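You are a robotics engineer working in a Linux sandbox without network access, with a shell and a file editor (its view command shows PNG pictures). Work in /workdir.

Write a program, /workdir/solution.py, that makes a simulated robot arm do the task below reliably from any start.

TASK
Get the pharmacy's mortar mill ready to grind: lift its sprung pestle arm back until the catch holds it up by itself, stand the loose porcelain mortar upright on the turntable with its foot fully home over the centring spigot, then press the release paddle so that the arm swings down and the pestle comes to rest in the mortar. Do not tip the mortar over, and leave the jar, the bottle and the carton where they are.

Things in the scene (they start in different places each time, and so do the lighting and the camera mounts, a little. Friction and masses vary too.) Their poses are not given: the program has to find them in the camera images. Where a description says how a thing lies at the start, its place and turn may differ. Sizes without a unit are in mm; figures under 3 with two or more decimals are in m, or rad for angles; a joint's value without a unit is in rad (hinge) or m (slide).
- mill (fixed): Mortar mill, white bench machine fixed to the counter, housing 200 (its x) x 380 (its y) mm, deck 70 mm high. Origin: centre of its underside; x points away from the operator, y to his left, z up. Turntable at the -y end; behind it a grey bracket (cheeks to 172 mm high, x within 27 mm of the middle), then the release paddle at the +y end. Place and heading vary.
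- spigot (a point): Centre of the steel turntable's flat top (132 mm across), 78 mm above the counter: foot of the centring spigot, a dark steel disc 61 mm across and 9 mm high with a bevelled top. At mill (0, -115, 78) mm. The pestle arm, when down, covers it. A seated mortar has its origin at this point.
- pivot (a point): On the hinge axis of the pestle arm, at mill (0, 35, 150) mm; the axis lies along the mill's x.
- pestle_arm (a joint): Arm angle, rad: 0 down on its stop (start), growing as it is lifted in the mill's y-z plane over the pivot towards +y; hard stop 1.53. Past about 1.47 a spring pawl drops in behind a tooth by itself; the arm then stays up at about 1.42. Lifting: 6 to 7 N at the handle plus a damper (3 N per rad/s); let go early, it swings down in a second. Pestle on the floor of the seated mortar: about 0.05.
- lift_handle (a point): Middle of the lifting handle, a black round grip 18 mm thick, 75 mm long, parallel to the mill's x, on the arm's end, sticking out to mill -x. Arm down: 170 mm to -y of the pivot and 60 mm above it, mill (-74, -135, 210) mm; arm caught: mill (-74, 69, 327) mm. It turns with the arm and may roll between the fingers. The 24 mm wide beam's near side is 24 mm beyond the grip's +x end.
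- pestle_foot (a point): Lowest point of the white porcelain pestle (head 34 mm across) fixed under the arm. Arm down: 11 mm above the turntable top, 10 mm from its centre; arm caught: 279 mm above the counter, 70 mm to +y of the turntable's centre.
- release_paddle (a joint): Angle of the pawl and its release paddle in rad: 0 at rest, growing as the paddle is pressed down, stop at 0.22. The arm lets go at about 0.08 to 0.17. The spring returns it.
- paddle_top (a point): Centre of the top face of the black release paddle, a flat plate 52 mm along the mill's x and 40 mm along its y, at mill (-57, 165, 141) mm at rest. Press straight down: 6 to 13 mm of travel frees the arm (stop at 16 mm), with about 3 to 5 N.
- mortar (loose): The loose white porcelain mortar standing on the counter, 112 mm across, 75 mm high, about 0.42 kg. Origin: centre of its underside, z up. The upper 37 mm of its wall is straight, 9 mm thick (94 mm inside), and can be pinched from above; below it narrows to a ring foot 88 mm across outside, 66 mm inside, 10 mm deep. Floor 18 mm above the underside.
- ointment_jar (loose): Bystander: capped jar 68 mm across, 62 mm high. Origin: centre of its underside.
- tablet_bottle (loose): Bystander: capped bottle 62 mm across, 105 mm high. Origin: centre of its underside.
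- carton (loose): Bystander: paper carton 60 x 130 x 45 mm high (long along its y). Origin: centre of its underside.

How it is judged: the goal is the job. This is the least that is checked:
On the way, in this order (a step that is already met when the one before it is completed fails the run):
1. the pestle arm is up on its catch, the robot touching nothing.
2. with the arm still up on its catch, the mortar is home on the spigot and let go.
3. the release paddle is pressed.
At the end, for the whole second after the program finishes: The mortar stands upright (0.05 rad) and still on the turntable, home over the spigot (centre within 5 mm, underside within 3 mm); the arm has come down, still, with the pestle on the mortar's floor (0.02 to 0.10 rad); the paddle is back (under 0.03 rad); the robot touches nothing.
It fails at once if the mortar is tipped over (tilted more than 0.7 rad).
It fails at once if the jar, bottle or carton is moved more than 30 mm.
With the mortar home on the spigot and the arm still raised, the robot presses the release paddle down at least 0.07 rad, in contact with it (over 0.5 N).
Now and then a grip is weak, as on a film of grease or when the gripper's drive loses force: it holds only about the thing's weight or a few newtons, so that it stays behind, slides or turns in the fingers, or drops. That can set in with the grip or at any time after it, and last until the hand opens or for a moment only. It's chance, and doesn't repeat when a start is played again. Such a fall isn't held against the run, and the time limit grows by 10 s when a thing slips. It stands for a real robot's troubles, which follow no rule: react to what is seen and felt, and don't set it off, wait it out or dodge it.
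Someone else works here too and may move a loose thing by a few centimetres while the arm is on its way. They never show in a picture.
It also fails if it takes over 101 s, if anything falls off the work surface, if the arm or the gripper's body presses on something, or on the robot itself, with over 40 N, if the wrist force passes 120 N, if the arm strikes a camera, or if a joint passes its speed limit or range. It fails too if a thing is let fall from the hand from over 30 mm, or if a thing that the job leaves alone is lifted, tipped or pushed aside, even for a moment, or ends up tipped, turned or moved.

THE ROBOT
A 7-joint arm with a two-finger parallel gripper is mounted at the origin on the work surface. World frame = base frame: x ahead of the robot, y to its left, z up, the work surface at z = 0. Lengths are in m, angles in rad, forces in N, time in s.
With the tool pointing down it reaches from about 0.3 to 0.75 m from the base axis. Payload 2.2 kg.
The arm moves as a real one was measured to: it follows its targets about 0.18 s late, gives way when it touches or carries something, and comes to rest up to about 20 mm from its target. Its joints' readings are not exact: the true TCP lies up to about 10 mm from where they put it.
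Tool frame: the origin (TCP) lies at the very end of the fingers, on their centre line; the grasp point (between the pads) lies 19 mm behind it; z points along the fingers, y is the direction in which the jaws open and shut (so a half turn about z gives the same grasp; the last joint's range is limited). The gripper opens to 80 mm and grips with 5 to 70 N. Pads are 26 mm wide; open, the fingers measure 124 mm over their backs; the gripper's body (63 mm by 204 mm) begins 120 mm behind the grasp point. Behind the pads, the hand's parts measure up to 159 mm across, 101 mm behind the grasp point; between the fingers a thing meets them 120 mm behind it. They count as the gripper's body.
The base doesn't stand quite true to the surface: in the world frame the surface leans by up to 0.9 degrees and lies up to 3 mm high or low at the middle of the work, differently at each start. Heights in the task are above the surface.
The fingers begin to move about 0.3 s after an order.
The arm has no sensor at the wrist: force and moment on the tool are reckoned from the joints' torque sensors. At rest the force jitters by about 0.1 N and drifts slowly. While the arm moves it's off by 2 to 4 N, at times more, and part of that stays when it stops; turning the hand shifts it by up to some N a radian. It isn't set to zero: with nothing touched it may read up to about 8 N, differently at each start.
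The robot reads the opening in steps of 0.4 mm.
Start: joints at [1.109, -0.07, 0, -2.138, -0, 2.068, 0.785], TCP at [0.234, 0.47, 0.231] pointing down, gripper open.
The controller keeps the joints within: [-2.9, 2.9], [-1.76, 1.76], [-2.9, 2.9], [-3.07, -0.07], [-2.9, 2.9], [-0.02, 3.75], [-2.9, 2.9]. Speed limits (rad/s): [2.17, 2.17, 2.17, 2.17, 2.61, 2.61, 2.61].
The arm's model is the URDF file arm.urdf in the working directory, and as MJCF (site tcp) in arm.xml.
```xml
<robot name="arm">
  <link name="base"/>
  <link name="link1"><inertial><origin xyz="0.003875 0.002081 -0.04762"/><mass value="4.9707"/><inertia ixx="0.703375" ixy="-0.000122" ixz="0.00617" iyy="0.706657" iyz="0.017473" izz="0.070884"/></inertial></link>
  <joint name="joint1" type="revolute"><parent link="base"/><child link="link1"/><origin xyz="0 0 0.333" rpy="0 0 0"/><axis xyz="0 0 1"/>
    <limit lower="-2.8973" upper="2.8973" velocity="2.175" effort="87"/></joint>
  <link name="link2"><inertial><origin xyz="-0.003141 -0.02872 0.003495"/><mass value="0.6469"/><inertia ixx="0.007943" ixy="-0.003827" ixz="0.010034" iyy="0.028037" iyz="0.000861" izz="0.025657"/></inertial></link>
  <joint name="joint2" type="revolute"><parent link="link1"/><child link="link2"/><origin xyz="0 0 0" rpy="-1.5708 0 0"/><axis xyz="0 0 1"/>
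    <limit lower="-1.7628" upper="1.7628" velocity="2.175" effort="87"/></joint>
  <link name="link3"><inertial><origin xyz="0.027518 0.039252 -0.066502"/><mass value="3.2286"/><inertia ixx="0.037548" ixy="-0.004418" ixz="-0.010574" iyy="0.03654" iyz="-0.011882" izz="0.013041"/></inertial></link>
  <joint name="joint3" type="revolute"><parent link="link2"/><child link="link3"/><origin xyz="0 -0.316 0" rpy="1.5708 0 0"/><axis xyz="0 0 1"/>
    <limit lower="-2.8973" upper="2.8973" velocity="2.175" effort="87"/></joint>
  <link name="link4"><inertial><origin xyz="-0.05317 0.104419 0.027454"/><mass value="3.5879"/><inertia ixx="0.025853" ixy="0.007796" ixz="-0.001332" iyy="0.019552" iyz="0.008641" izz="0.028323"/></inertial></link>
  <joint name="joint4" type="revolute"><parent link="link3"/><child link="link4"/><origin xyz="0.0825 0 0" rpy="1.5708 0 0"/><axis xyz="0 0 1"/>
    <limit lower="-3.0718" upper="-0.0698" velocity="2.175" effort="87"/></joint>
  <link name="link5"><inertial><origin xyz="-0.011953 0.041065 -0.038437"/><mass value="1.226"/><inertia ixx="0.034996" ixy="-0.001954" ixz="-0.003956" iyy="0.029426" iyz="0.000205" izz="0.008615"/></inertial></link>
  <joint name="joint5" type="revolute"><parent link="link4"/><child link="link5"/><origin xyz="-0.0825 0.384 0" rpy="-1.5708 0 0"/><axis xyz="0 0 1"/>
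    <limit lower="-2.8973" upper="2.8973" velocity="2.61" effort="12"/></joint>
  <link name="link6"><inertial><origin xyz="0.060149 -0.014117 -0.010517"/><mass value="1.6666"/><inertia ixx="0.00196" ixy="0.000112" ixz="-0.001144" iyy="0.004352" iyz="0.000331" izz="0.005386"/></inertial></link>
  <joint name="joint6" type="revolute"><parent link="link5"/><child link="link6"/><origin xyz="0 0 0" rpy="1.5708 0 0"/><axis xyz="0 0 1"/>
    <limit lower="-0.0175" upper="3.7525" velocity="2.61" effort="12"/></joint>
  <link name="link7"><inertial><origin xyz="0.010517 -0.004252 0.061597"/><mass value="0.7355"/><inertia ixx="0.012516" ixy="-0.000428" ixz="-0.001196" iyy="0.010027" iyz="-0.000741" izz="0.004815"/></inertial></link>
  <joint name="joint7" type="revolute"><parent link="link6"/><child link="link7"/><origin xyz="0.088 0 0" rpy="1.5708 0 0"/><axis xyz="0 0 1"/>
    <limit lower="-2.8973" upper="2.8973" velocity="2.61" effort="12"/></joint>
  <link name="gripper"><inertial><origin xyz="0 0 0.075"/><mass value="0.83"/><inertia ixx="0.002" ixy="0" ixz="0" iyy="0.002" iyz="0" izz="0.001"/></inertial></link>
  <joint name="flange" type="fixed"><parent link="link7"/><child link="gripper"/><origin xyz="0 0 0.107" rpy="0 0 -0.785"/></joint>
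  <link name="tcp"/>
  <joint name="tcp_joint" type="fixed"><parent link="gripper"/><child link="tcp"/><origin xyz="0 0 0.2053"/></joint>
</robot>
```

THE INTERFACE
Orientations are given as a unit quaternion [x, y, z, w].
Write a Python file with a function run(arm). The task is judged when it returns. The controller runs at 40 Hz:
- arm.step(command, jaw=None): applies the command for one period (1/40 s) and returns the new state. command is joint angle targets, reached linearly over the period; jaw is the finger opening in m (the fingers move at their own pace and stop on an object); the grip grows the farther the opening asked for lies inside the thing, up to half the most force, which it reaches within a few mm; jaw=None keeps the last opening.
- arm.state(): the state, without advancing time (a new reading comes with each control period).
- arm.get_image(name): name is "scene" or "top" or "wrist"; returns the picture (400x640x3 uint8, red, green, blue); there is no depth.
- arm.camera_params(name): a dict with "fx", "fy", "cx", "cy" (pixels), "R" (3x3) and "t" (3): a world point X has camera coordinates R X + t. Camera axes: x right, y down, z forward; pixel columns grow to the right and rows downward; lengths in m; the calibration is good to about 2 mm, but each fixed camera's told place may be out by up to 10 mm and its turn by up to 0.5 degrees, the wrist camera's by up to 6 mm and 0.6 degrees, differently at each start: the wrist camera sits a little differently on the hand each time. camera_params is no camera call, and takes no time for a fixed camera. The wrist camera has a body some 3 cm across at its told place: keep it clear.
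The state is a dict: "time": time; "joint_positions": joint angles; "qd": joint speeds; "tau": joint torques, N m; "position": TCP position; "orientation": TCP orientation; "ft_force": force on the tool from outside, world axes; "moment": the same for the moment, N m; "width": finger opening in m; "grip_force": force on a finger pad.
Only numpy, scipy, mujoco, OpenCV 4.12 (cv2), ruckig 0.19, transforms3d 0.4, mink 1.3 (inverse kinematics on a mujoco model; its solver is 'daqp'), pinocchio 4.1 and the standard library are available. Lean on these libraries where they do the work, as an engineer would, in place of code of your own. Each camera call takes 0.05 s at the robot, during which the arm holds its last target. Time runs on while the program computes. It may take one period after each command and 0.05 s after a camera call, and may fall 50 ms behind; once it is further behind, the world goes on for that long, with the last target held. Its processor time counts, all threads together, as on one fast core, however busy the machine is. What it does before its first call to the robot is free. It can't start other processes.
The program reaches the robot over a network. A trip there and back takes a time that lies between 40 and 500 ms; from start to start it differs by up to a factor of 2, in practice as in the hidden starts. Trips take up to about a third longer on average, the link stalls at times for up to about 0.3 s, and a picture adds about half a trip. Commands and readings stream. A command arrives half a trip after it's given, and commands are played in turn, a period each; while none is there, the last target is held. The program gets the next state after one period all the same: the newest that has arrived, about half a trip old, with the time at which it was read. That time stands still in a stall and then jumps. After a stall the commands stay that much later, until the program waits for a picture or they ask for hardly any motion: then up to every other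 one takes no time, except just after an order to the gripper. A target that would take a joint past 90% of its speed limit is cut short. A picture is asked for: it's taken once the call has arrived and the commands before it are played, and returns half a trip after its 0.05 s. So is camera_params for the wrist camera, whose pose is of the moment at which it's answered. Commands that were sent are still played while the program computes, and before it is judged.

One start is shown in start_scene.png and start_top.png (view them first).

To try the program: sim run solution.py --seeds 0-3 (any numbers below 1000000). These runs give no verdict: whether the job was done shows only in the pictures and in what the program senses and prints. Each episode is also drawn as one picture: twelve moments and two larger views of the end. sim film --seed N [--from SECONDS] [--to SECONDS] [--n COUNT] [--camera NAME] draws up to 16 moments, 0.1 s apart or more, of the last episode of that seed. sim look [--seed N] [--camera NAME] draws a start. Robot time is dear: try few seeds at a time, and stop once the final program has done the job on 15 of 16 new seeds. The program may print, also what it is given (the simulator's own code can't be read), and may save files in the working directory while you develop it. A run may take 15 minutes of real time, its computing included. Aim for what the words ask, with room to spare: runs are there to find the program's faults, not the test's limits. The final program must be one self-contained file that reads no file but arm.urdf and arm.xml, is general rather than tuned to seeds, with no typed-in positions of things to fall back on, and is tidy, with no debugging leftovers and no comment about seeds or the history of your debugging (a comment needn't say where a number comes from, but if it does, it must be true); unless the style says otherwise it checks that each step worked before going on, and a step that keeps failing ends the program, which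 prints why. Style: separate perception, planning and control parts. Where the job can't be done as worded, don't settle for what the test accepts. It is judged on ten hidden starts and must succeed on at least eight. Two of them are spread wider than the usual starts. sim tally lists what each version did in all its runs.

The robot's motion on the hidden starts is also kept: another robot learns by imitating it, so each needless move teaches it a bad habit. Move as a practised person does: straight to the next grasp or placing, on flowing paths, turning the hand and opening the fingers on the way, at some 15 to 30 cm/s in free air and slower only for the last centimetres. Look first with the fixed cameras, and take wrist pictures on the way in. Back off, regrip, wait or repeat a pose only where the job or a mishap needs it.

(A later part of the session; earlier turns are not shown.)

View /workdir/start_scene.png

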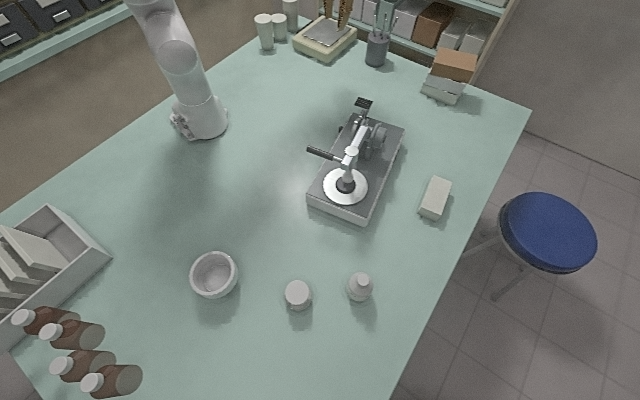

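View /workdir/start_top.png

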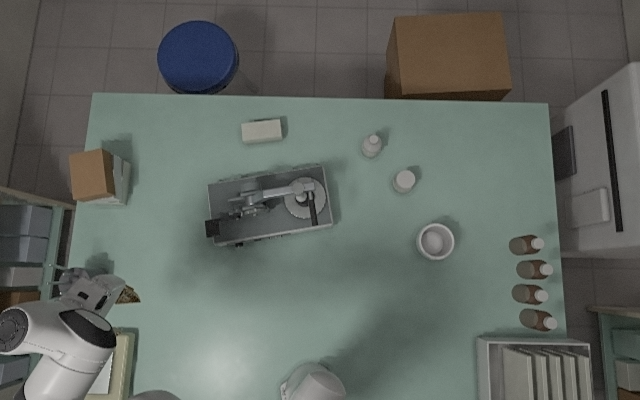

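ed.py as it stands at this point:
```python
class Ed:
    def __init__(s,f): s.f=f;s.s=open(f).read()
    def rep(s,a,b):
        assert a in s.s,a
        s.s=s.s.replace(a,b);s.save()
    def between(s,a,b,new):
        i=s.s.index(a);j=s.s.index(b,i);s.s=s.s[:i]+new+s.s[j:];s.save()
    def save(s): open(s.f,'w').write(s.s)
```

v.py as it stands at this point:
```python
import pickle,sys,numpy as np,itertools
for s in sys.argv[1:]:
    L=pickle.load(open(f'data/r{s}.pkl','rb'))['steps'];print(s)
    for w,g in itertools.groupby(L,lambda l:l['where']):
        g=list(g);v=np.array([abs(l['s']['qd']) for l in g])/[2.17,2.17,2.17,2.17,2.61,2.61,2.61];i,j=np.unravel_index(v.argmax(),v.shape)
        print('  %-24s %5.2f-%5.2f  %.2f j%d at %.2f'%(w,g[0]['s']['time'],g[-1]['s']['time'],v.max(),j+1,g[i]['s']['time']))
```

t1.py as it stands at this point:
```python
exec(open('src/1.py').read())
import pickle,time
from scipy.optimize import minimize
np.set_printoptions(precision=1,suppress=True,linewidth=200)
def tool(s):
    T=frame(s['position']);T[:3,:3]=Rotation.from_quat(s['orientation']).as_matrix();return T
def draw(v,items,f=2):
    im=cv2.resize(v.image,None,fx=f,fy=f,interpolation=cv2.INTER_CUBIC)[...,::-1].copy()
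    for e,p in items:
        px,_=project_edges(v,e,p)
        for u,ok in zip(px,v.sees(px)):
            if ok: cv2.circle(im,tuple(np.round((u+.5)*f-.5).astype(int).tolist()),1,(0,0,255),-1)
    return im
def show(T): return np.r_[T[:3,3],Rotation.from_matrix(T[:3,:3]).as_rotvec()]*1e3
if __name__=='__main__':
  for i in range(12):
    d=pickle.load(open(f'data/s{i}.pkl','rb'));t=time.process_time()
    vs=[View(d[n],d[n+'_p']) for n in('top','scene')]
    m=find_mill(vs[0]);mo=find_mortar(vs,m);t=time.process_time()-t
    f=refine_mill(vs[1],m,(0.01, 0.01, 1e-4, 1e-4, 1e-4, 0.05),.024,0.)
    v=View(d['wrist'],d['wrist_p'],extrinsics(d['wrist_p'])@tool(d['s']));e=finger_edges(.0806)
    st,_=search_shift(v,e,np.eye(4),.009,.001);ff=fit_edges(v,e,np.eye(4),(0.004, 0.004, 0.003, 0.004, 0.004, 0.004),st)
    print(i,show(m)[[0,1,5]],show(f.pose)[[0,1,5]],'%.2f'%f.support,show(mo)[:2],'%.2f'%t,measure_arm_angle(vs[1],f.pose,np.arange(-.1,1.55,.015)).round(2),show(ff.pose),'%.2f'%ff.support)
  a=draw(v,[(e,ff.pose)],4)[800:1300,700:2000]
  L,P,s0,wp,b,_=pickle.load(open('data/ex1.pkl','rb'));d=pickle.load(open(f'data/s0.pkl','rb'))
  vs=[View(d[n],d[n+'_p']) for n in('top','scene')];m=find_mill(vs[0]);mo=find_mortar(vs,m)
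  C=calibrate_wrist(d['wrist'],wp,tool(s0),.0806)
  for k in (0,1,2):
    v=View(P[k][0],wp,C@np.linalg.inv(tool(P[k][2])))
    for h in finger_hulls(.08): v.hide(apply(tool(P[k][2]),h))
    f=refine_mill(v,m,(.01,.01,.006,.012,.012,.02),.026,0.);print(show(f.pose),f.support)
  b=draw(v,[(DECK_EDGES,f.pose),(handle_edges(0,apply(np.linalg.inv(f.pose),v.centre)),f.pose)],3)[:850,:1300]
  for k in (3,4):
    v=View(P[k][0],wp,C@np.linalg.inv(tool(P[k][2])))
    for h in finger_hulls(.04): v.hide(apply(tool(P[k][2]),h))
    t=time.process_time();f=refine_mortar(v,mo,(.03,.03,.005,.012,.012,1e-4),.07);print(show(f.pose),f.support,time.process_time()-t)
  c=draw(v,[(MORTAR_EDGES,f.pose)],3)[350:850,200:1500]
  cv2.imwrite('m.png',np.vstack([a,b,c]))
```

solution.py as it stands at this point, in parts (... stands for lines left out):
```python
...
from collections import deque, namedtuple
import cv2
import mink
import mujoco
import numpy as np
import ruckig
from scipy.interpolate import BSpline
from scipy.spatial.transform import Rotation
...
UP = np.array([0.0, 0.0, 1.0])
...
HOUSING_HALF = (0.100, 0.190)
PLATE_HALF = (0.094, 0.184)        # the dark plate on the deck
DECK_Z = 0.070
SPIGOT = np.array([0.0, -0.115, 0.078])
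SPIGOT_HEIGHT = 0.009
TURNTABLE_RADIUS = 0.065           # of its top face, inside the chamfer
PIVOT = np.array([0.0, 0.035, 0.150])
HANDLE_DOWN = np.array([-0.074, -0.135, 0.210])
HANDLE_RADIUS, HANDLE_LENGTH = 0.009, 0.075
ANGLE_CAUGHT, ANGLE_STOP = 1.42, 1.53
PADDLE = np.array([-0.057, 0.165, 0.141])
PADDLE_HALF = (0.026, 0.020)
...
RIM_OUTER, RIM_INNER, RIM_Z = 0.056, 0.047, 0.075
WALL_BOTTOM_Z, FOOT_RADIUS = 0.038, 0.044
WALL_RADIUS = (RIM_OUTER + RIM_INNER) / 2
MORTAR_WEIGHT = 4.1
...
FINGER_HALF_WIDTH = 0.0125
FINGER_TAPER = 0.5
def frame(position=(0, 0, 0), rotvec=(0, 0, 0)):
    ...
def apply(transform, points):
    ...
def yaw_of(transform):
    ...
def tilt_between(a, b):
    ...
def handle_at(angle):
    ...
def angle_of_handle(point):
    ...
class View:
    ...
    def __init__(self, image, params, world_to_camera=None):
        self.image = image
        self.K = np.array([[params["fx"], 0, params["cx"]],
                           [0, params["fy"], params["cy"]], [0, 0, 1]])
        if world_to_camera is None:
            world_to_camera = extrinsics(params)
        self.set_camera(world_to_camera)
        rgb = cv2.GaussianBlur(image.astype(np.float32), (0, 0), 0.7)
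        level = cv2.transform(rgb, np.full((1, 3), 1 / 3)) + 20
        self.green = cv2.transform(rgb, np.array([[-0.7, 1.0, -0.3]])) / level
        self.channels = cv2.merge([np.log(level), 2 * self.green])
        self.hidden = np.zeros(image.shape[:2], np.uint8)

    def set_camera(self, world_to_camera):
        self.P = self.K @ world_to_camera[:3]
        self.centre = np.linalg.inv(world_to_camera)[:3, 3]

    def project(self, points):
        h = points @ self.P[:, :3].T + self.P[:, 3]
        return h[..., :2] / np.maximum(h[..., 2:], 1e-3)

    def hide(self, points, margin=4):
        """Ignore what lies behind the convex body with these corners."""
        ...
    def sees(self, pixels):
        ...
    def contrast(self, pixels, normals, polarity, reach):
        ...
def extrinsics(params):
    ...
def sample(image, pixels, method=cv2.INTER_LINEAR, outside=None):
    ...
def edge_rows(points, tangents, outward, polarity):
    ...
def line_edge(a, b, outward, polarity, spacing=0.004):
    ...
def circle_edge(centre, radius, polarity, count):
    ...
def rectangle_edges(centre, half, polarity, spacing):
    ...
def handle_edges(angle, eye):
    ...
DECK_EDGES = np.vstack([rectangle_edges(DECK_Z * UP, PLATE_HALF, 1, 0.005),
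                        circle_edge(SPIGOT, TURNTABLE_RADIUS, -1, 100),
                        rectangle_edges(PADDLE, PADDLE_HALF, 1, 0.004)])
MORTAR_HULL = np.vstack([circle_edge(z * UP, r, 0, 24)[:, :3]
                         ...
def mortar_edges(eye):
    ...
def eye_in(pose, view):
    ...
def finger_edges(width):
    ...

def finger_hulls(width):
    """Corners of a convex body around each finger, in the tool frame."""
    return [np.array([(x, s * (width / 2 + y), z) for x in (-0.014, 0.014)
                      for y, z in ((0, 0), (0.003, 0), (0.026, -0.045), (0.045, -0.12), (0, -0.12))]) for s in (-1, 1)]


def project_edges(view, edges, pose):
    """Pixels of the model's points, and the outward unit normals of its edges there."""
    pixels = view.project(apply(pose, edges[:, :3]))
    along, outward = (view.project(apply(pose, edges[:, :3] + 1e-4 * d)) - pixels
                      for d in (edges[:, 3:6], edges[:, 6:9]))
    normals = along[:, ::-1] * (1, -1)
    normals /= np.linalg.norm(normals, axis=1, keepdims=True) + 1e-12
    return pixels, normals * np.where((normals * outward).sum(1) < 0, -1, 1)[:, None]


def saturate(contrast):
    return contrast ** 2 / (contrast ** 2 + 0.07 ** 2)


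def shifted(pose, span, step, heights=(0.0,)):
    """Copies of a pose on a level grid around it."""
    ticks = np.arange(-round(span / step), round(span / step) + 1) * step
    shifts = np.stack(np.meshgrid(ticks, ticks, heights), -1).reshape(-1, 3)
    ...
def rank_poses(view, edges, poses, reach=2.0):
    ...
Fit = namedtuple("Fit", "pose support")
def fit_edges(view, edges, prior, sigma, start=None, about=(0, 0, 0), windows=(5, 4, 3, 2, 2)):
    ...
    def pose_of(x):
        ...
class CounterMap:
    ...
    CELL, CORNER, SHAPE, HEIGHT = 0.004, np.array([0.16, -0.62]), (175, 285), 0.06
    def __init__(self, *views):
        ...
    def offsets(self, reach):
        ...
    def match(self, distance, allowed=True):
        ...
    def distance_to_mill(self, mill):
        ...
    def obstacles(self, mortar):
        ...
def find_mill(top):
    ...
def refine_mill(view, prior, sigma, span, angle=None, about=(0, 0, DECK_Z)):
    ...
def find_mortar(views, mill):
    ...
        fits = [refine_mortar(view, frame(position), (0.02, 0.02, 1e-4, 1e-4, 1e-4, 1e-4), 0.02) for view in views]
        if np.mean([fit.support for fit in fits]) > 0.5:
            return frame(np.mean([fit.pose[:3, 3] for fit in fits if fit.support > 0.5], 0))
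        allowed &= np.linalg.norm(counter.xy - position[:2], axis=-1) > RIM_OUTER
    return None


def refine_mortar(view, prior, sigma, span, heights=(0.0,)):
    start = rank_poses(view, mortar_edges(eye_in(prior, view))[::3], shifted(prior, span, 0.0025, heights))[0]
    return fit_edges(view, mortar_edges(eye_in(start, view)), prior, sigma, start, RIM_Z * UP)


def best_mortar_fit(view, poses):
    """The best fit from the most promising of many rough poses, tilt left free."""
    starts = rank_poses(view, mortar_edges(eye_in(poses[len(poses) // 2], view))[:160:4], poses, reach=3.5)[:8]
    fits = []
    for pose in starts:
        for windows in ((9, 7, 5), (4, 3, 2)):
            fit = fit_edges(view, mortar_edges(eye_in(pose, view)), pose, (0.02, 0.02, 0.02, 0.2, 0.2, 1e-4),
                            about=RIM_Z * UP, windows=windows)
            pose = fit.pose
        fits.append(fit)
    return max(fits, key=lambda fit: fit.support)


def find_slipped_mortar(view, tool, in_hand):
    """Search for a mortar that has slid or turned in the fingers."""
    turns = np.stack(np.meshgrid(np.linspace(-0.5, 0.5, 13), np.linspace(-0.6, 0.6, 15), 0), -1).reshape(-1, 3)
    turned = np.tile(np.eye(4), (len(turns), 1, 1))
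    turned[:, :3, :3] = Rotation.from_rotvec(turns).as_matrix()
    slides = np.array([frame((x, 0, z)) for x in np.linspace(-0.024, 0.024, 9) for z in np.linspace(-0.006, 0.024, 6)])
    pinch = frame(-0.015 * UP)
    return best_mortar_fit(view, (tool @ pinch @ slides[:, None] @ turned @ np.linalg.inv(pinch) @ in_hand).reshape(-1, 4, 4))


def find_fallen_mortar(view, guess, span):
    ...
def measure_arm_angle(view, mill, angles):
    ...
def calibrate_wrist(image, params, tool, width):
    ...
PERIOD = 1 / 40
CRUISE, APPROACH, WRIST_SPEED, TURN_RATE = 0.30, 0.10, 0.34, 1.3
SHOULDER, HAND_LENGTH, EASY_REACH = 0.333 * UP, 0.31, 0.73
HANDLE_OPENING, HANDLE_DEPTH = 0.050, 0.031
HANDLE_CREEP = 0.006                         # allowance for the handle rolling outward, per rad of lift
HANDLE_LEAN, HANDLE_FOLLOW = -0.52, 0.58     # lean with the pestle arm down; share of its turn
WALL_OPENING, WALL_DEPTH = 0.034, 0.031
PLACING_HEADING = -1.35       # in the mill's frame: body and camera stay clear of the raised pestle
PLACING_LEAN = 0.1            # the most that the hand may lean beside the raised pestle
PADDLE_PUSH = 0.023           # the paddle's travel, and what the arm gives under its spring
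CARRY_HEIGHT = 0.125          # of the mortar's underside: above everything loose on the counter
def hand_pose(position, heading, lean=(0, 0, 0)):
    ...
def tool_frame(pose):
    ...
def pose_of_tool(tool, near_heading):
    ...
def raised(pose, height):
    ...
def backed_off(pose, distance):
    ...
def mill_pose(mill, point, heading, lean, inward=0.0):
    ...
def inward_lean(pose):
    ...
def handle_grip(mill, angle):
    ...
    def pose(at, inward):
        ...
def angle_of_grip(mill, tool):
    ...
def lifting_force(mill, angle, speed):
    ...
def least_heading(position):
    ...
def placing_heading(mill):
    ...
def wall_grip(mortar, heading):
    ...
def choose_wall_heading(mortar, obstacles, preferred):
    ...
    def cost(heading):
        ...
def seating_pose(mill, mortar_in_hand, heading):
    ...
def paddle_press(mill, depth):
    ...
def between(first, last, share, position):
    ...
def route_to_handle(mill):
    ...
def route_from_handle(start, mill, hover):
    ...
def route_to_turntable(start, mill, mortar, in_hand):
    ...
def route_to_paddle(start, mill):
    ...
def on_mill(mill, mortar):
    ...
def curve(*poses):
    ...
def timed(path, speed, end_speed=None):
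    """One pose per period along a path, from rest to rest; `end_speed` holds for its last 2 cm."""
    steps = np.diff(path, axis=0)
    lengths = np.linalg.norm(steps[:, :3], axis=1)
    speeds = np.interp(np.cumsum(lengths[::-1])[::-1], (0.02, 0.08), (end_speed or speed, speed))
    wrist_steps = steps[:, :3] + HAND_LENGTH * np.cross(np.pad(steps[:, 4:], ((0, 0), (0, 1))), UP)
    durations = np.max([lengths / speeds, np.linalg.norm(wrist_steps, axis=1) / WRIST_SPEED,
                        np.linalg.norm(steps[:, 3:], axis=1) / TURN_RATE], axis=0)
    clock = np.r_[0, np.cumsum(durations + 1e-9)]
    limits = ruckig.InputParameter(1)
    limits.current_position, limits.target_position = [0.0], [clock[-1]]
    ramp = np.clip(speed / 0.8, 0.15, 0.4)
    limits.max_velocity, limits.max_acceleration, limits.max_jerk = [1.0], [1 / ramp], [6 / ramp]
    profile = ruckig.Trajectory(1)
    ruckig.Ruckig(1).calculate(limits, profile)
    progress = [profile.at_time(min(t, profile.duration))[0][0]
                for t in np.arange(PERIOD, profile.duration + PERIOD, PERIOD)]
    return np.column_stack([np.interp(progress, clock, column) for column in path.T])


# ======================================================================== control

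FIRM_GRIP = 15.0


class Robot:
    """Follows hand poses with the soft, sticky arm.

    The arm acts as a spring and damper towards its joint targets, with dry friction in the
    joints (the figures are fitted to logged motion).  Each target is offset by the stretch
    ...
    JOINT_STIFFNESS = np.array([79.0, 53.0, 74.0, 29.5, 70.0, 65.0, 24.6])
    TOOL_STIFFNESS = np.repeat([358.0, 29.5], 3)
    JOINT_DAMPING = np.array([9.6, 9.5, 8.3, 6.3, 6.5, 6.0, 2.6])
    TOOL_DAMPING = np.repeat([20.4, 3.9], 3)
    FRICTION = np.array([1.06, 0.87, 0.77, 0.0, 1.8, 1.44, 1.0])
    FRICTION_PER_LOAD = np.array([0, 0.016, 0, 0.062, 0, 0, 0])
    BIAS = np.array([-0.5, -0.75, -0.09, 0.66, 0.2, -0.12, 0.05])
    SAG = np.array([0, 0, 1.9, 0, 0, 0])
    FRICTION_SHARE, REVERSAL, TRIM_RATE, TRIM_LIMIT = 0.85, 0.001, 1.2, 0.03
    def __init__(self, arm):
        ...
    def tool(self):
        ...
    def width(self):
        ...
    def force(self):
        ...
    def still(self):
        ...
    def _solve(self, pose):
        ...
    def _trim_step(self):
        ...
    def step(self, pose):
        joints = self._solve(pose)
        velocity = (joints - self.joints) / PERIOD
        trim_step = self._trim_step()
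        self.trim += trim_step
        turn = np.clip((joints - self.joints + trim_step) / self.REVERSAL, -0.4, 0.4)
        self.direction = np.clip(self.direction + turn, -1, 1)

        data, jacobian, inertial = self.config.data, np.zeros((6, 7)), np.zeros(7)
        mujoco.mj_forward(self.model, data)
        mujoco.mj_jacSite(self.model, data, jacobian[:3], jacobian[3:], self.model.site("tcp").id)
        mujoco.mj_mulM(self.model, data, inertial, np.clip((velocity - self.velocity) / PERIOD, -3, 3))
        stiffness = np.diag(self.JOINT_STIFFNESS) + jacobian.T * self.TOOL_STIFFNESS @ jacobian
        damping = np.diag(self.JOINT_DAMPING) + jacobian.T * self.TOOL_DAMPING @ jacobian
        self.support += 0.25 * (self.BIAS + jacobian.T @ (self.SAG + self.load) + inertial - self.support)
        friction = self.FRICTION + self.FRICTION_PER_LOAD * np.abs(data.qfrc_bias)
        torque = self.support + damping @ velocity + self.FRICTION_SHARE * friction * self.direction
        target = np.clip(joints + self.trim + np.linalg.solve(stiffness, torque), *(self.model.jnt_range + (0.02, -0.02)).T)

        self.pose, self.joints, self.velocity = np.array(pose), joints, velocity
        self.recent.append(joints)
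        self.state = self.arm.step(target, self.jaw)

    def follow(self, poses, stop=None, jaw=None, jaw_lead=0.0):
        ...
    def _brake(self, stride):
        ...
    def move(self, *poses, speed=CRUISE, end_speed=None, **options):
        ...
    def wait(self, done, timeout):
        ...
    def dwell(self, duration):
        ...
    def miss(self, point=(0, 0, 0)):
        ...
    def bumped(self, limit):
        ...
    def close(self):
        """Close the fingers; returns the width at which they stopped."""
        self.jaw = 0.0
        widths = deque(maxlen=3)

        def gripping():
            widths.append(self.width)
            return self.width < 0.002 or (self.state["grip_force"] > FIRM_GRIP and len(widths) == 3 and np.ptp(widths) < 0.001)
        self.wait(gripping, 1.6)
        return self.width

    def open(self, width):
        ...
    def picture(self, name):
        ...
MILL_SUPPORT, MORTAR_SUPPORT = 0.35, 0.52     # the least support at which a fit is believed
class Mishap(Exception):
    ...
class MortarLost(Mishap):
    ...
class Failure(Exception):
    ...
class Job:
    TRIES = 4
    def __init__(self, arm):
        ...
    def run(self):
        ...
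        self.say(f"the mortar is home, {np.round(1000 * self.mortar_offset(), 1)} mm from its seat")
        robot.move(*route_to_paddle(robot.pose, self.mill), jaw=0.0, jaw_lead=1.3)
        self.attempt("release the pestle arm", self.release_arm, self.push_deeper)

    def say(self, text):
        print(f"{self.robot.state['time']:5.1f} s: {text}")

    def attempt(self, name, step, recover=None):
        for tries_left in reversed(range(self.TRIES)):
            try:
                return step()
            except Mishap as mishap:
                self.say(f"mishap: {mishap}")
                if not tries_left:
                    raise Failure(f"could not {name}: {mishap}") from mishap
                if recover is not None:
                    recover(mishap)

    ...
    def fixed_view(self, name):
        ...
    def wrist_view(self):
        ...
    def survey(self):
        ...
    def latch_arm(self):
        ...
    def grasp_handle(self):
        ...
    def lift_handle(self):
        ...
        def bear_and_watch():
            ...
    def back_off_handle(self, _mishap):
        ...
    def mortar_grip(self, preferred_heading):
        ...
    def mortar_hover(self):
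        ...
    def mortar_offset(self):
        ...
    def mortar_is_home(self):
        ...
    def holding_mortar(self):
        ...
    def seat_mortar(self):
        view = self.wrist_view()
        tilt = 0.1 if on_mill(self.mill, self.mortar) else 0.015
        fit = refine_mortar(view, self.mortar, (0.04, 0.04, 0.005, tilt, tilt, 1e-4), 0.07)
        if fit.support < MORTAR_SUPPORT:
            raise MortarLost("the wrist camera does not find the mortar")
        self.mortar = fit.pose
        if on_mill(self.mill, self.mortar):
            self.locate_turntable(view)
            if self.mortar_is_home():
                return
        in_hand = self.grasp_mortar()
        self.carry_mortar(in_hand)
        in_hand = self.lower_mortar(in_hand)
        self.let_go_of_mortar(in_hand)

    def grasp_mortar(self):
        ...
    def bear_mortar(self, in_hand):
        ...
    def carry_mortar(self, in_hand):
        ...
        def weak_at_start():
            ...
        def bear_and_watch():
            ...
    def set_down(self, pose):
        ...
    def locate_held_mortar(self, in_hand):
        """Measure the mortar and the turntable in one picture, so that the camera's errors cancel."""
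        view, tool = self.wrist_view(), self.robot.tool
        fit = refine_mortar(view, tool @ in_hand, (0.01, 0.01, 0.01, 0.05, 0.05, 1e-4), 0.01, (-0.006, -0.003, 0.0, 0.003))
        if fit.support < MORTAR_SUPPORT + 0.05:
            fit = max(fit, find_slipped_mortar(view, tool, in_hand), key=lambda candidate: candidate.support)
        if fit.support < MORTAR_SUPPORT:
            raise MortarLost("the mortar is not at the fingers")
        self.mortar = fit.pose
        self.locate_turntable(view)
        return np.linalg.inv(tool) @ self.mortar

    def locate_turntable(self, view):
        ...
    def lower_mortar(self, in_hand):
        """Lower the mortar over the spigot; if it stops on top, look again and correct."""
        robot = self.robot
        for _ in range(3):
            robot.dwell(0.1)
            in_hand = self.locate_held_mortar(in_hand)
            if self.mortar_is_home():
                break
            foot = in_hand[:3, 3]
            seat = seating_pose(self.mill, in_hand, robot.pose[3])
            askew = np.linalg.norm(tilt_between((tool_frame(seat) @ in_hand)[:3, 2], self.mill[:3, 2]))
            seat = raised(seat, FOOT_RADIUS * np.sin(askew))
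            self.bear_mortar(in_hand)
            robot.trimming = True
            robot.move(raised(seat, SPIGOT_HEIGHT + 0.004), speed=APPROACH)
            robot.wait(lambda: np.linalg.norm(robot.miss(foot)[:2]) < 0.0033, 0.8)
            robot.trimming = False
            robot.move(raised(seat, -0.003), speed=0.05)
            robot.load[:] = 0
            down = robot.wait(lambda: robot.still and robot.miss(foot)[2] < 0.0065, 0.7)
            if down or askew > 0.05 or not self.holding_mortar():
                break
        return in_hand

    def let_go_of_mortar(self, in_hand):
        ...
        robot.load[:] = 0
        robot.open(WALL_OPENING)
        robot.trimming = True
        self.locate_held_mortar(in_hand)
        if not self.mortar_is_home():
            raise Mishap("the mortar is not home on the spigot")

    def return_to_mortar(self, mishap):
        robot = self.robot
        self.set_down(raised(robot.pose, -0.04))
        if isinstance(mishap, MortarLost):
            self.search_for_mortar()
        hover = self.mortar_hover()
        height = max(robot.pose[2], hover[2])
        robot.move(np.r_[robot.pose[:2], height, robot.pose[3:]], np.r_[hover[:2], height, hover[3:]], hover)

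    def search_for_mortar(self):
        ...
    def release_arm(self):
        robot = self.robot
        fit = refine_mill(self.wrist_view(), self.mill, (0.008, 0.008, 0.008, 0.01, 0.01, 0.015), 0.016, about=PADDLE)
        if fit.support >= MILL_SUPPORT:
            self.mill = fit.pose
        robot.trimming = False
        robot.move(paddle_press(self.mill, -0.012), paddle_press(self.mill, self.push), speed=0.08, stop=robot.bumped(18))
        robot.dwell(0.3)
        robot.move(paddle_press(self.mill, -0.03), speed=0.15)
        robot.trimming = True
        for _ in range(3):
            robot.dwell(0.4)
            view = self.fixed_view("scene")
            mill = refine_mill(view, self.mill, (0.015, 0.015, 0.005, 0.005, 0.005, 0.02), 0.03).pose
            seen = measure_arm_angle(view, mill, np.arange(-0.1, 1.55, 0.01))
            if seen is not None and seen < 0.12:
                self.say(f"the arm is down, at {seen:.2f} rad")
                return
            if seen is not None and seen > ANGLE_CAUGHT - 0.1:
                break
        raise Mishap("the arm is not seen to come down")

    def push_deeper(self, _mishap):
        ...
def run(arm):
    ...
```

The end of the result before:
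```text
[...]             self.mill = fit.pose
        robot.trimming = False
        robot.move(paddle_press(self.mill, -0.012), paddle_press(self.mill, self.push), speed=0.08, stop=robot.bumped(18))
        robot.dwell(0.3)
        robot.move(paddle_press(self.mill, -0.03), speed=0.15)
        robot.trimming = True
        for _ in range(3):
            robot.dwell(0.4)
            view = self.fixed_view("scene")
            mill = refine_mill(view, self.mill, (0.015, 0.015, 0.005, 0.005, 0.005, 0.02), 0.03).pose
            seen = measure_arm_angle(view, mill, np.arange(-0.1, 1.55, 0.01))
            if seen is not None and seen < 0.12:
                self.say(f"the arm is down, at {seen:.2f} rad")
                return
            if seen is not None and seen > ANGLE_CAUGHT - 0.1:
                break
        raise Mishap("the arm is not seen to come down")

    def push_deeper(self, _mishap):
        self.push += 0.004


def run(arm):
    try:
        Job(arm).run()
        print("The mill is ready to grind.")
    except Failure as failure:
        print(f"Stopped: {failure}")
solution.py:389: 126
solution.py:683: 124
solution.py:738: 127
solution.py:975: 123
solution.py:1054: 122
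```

```bash
cd /workdir; python - <<'E'
from ed import *
e=Ed('src/2.py')
e.between("        widths = deque(maxlen=3)","        return self.width\n\n    def open",'''        pinched = []

        def stopped():
            force = self.state["grip_force"]
            if force > 1.0:
                pinched.append(self.width)
            firm = force > FIRM_GRIP and len(pinched) >= 2 and abs(pinched[-1] - pinched[-2]) < 0.001
            return firm or len(pinched) > 12 or self.width < 0.002

        self.wait(stopped, 1.6)
''')
e.rep("            if self.mortar_is_home():\n                break","            if self.mortar_is_home() or not self.holding_mortar():\n                break")
e.rep("TRIES = 4","TRIES = 5")
e.rep("are fitted to logged","are estimated from logged")
e.rep("        target = np.clip(joints + self.trim + np.linalg.solve(stiffness, torque), *(self.model.jnt_range + (0.02, -0.02)).T)","        lowest, highest = self.model.jnt_range.T\n        target = np.clip(joints + self.trim + np.linalg.solve(stiffness, torque), lowest + 0.02, highest - 0.02)")
e.rep("1e-4), 0.01, (-0.006, -0.003, 0.0, 0.003))","1e-4), 0.01,\n                            heights=(-0.006, -0.003, 0.0, 0.003))")
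e.rep("self.push), speed=0.08, stop","self.push),\n                   speed=0.08, stop")
e.rep("FIRM_GRIP = 15.0","FIRM_GRIP = 15.0     # a sound grip reads about 35 N")
e.rep("    def return_to_mortar(self, mishap):\n",'    def return_to_mortar(self, mishap):\n        """After a mishap: free the hand and bring it back over the mortar."""\n')
e.rep("    def attempt(self, name, step, recover=None):\n",'    def attempt(self, name, step, recover=None):\n        """Do a step; after a mishap, recover and do it again, a few times at most."""\n')
e=Ed('src/1.py')
e.rep("    return best_mortar_fit(view, (tool @ pinch @ slides[:, None] @ turned @ np.linalg.inv(pinch) @ in_hand).reshape(-1, 4, 4))","    poses = tool @ pinch @ slides[:, None] @ turned @ np.linalg.inv(pinch) @ in_hand\n    return best_mortar_fit(view, poses.reshape(-1, 4, 4))")
e.rep("mortar_edges(eye_in(poses[len(poses) // 2], view))[:160:4]","mortar_edges(eye_in(poses[len(poses) // 2], view))[::4]")
e.rep("        self.set_camera(world_to_camera)\n","        self.P = self.K @ world_to_camera[:3]\n        self.centre = np.linalg.inv(world_to_camera)[:3, 3]\n")
e.between("    def set_camera","    def project","")
e.rep("def refine_mortar(view, prior, sigma, span, heights=(0.0,)):\n",'def refine_mortar(view, prior, sigma, span, heights=(0.0,)):\n    """Fit the mortar, which may be up to `span` to the side of the prior."""\n')
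e.rep("def saturate(contrast):\n",'def saturate(contrast):\n    """Edge strength from 0 to 1, so that glints count for no more than plain edges."""\n')
E
cat src/1.py src/2.py > solution.py; awk 'length>120' solution.py; sim run solution.py --seeds 100-103; sim run solution.py --seeds 104-107
```

```text
seed 100: ran (24.88 s, 0.12 s of it while the program computed)
  peaks (forces smoothed over 0.04 s; joint_speed as a share of its limit): {'wrist_N': 11.57, 'joint_speed': 0.59}
  printed:
      8.2 s: the arm is on its catch, at 1.40 rad
     18.3 s: the mortar is home, [0.8 0.1 0.3] mm from its seat
     23.3 s: the arm is down, at 0.04 rad
    The mill is ready to grind.
seed 101: ran (23.82 s, 0.19 s of it while the program computed)
  peaks (forces smoothed over 0.04 s; joint_speed as a share of its limit): {'wrist_N': 11.3, 'joint_speed': 0.5}
  printed:
      8.3 s: the arm is on its catch, at 1.41 rad
     17.3 s: the mortar is home, [ 2.5 -0.7 -0.4] mm from its seat
     22.3 s: the arm is down, at 0.02 rad
    The mill is ready to grind.
seed 102: ran (25.63 s, 0.24 s of it while the program computed)
  peaks (forces smoothed over 0.04 s; joint_speed as a share of its limit): {'wrist_N': 12.38, 'joint_speed': 0.47}; upsets: ['mortar was moved 26 mm at 11.3 s']
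  printed:
      9.0 s: the arm is on its catch, at 1.40 rad
     18.9 s: the mortar is home, [ 1.3 -1.2 -0.1] mm from its seat
     24.0 s: the arm is down, at 0.03 rad
    The mill is ready to grind.
seed 103: ran (27.14 s, 0.25 s of it while the program computed)
  peaks (forces smoothed over 0.04 s; joint_speed as a share of its limit): {'wrist_N': 12.31, 'joint_speed': 0.53}; upsets: ['mortar was moved 18 mm at 11.6 s']
  printed:
      9.2 s: the arm is on its catch, at 1.41 rad
     20.3 s: the mortar is home, [ 0.7 -1.9  0.3] mm from its seat
     25.4 s: the arm is down, at 0.03 rad
    The mill is ready to grind.
seed 100 drawn, picture: /workdir/pics/film_41_100.png
seed 101 drawn, picture: /workdir/pics/film_41_101.png
seed 102 drawn, picture: /workdir/pics/film_41_102.png
seed 103 drawn, picture: /workdir/pics/film_41_103.png
4 run
seed 104: ran (25.39 s, 0.18 s of it while the program computed)
  peaks (forces smoothed over 0.04 s; joint_speed as a share of its limit): {'wrist_N': 11.91, 'joint_speed': 0.58}
  printed:
      8.2 s: the arm is on its catch, at 1.40 rad
     18.7 s: the mortar is home, [ 0.4  1.1 -0.2] mm from its seat
     23.8 s: the arm is down, at 0.02 rad
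    The mill is ready to grind.
seed 105: ran (25.59 s, 0.24 s of it while the program computed)
  peaks (forces smoothed over 0.04 s; joint_speed as a share of its limit): {'wrist_N': 11.84, 'joint_speed': 0.53}; upsets: ['mortar was moved 29 mm at 11.0 s']
  printed:
      8.1 s: the arm is on its catch, at 1.41 rad
     18.7 s: the mortar is home, [2.  0.9 0.8] mm from its seat
     23.9 s: the arm is down, at 0.04 rad
    The mill is ready to grind.
seed 106: ran (24.67 s, 0.42 s of it while the program computed)
  peaks (forces smoothed over 0.04 s; joint_speed as a share of its limit): {'wrist_N': 11.29, 'joint_speed': 0.5}
  printed:
      8.7 s: the arm is on its catch, at 1.42 rad
     17.9 s: the mortar is home, [ 1.8  2.8 -1.5] mm from its seat
     23.0 s: the arm is down, at 0.02 rad
    The mill is ready to grind.
seed 107: ran (25.25 s, 0.17 s of it while the program computed)
  peaks (forces smoothed over 0.04 s; joint_speed as a share of its limit): {'wrist_N': 12.25, 'joint_speed': 0.5}
  printed:
      9.0 s: the arm is on its catch, at 1.41 rad
     18.3 s: the mortar is home, [ 1.8 -1.2  0.5] mm from its seat
     23.5 s: the arm is down, at 0.04 rad
    The mill is ready to grind.
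seed 104 drawn, picture: /workdir/pics/film_45_104.png
seed 105 drawn, picture: /workdir/pics/film_45_105.png
seed 106 drawn, picture: /workdir/pics/film_45_106.png
seed 107 drawn, picture: /workdir/pics/film_45_107.png
4 run
```

```bash
cd /workdir; sim run solution.py --seeds 108-111 | grep -v drawn; sim run solution.py --seeds 112-115 | grep -v drawn
python - <<'E'
import cv2,glob,numpy as np
o=[]
for s in range(100,116):
    im=cv2.imread(sorted(glob.glob(f'pics/film_*_{s}.png'))[-1])
    a=cv2.resize(im[20:200,60:260],None,fx=1.2,fy=1.2);b=cv2.resize(im[470:650,960:1160],None,fx=1.2,fy=1.2);c=im[770:986,800:1090]
    t=np.hstack([a,b,c]);cv2.putText(t,str(s),(2,14),0,.5,(0,255,255));o.append(t)
cv2.imwrite('m.png',np.vstack([np.hstack(o[i:i+2]) for i in range(0,16,2)]))
E
```

View /workdir/m.png

```text
seed 108: ran (25.5 s, 0.25 s of it while the program computed)
  peaks (forces smoothed over 0.04 s; joint_speed as a share of its limit): {'wrist_N': 11.28, 'joint_speed': 0.53}; upsets: ['mortar was moved 27 mm at 11.1 s']
  printed:
      8.8 s: the arm is on its catch, at 1.41 rad
     18.6 s: the mortar is home, [ 1.2 -1.2 -0.1] mm from its seat
     23.8 s: the arm is down, at 0.04 rad
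    The mill is ready to grind.
seed 109: ran (25.58 s, 0.24 s of it while the program computed)
  peaks (forces smoothed over 0.04 s; joint_speed as a share of its limit): {'wrist_N': 12.05, 'joint_speed': 0.48}
  printed:
      8.4 s: the arm is on its catch, at 1.40 rad
     18.8 s: the mortar is home, [2.2 0.6 0.8] mm from its seat
     23.9 s: the arm is down, at 0.02 rad
    The mill is ready to grind.
seed 110: ran (24.54 s, 0.25 s of it while the program computed)
  peaks (forces smoothed over 0.04 s; joint_speed as a share of its limit): {'wrist_N': 11.44, 'joint_speed': 0.49}
  printed:
      8.2 s: the arm is on its catch, at 1.41 rad
     17.9 s: the mortar is home, [1.4 0.4 0.3] mm from its seat
     23.0 s: the arm is down, at 0.01 rad
    The mill is ready to grind.
seed 111: ran (24.53 s, 0.17 s of it while the program computed)
  peaks (forces smoothed over 0.04 s; joint_speed as a share of its limit): {'wrist_N': 11.59, 'joint_speed': 0.46}
  printed:
      8.6 s: the arm is on its catch, at 1.40 rad
     17.8 s: the mortar is home, [ 2.1 -1.   0.2] mm from its seat
     22.9 s: the arm is down, at 0.03 rad
    The mill is ready to grind.
4 run
seed 112: ran (25.82 s, 0.25 s of it while the program computed)
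  peaks (forces smoothed over 0.04 s; joint_speed as a share of its limit): {'wrist_N': 11.68, 'joint_speed': 0.57}
  printed:
      8.3 s: the arm is on its catch, at 1.41 rad
     19.0 s: the mortar is home, [ 2.5 -0.9  0.4] mm from its seat
     24.2 s: the arm is down, at 0.03 rad
    The mill is ready to grind.
seed 113: ran (25.17 s, 0.17 s of it while the program computed)
  peaks (forces smoothed over 0.04 s; joint_speed as a share of its limit): {'wrist_N': 11.79, 'joint_speed': 0.52}
  printed:
      8.4 s: the arm is on its catch, at 1.40 rad
     18.6 s: the mortar is home, [ 1.2 -1.6  0.4] mm from its seat
     23.6 s: the arm is down, at 0.03 rad
    The mill is ready to grind.
seed 114: ran (26.77 s, 0.25 s of it while the program computed)
  peaks (forces smoothed over 0.04 s; joint_speed as a share of its limit): {'wrist_N': 11.34, 'joint_speed': 0.44}
  printed:
      8.7 s: the arm is on its catch, at 1.41 rad
     19.9 s: the mortar is home, [ 2.  -0.8 -0.1] mm from its seat
     25.1 s: the arm is down, at 0.03 rad
    The mill is ready to grind.
seed 115: ran (25.58 s, 0.25 s of it while the program computed)
  peaks (forces smoothed over 0.04 s; joint_speed as a share of its limit): {'wrist_N': 11.6, 'joint_speed': 0.5}
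  printed:
      8.5 s: the arm is on its catch, at 1.41 rad
     18.8 s: the mortar is home, [ 1.6 -2.2 -0.5] mm from its seat
     24.0 s: the arm is down, at 0.04 rad
    The mill is ready to grind.
4 run
```

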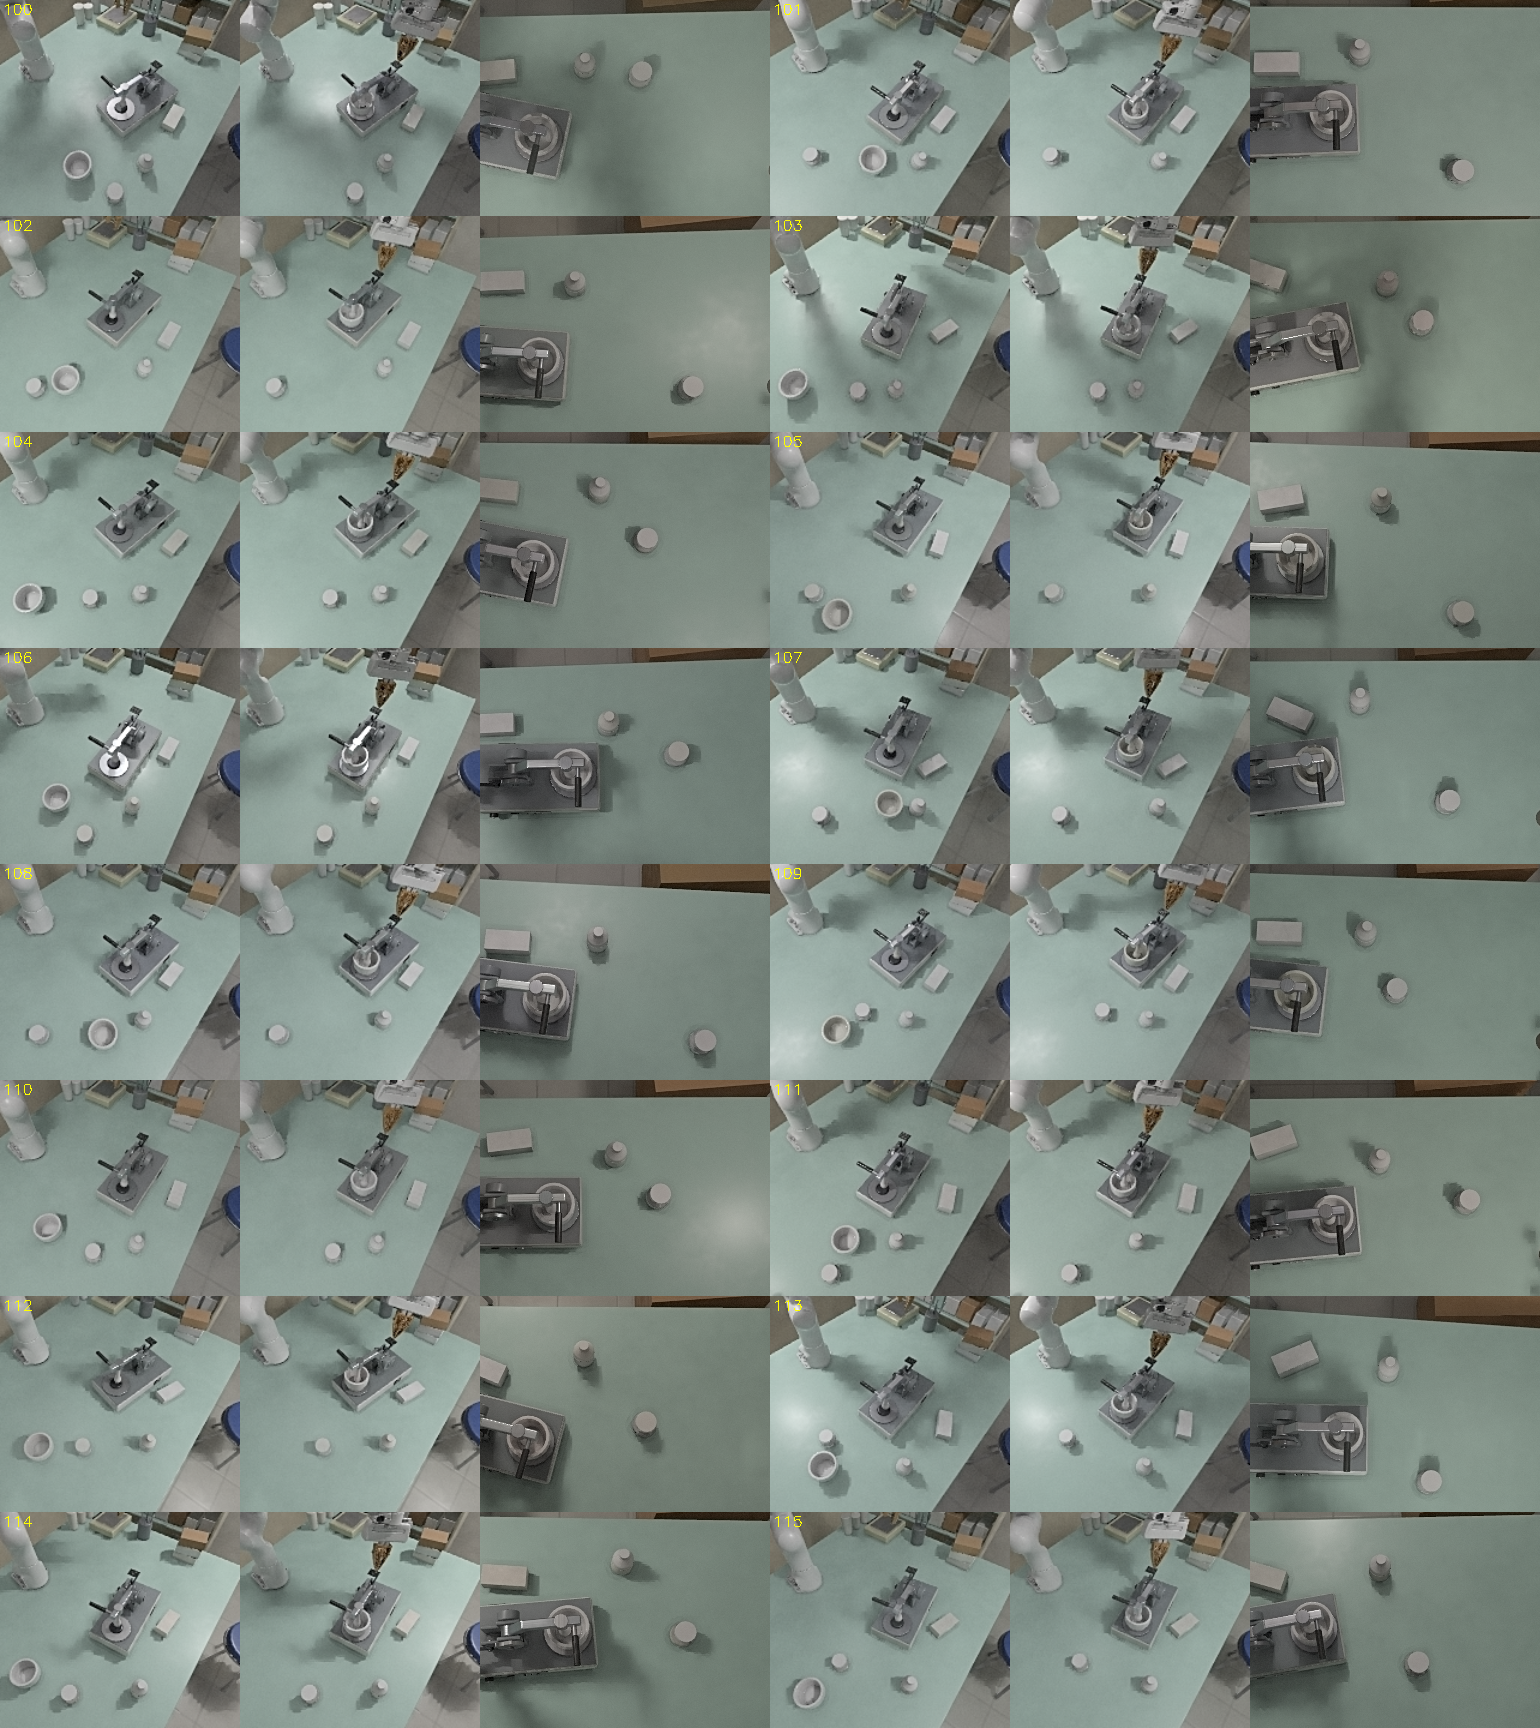

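```bash
cd /workdir; cat > v.py <<'E'
exec(open('solution.py').read());import pickle
o=[]
for i in range(12):
    d=pickle.load(open(f'data/s{i}.pkl','rb'));t,v=[View(d[n],d[n+'_p']) for n in('top','scene')]
    m=refine_mill(v,find_mill(t),(.015,.015,.005,.005,.005,.02),.03).pose;o.append(measure_arm_angle(v,m,np.arange(-.1,1.55,.01)))
print(np.round(o,2),np.mean(o))
E
python v.py; sim tally | tail -25; mkdir -p dev; mv *.py *.txt *.sh *.npy m*.png src data dev/; mv dev/solution.py .; rm -rf __pycache__; ls; grep -n "open(\|seed" solution.py
```

```text
[-0.04 -0.   -0.03  0.01  0.01 -0.02 -0.   -0.    0.01 -0.02 -0.   -0.  ] -0.006666666666666719
versions 1-2: 12 runs
version 3, ex1.py: 1 runs, on seeds 0; peak wrist force 1 N, highest fall 0 mm, largest shift of a thing to be left alone 0 mm
version 4, ex2.py: 1 runs, on seeds 1; peak wrist force 1 N, highest fall 0 mm, largest shift of a thing to be left alone 0 mm
version 5, dbg.py: 1 runs, on seeds 0; peak wrist force 14 N, highest fall 0 mm, largest shift of a thing to be left alone 0 mm
version 6, dbg.py: 4 runs, on seeds 1-2,8-9; peak wrist force 92 N, highest fall 0 mm, largest shift of a thing to be left alone 0 mm
version 7, dbg.py: 4 runs, on seeds 2,4-5,8; peak wrist force 12 N, highest fall 0 mm, largest shift of a thing to be left alone 0 mm
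version 8, dbg.py: 3 runs, on seeds 3,6-7; peak wrist force 12 N, highest fall 68 mm, largest shift of a thing to be left alone 0 mm
version 9, dbg.py: 3 runs, on seeds 0,10-11; peak wrist force 18 N, highest fall 0 mm, largest shift of a thing to be left alone 0 mm
version 10, dbg.py: 2 runs, on seeds 0,11; peak wrist force 14 N, highest fall 5 mm, largest shift of a thing to be left alone 0 mm
version 11, dbg.py: 1 runs, on seeds 12; peak wrist force 22 N, highest fall 0 mm, largest shift of a thing to be left alone 0 mm
version 12, dbg.py: 1 runs, on seeds 12; peak wrist force 22 N, highest fall 0 mm, largest shift of a thing to be left alone 0 mm
version 13, dbg.py: 4 runs, on seeds 20-23; peak wrist force 12 N, highest fall 0 mm, largest shift of a thing to be left alone 0 mm
version 14, solution.py as it stands: 16 runs, on seeds 100-115; peak wrist force 12 N, highest fall 0 mm, largest shift of a thing to be left alone 0 mm
arm.urdf
arm.xml
dev
pics
solution.py
start_scene.png
start_top.png
747:    def open(self, width):
873:            robot.open(HANDLE_OPENING)
876:            robot.open(HANDLE_OPENING)
886:        robot.open(HANDLE_OPENING)
975:        robot.open(WALL_OPENING)
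1025:        robot.open(WALL_OPENING)
```

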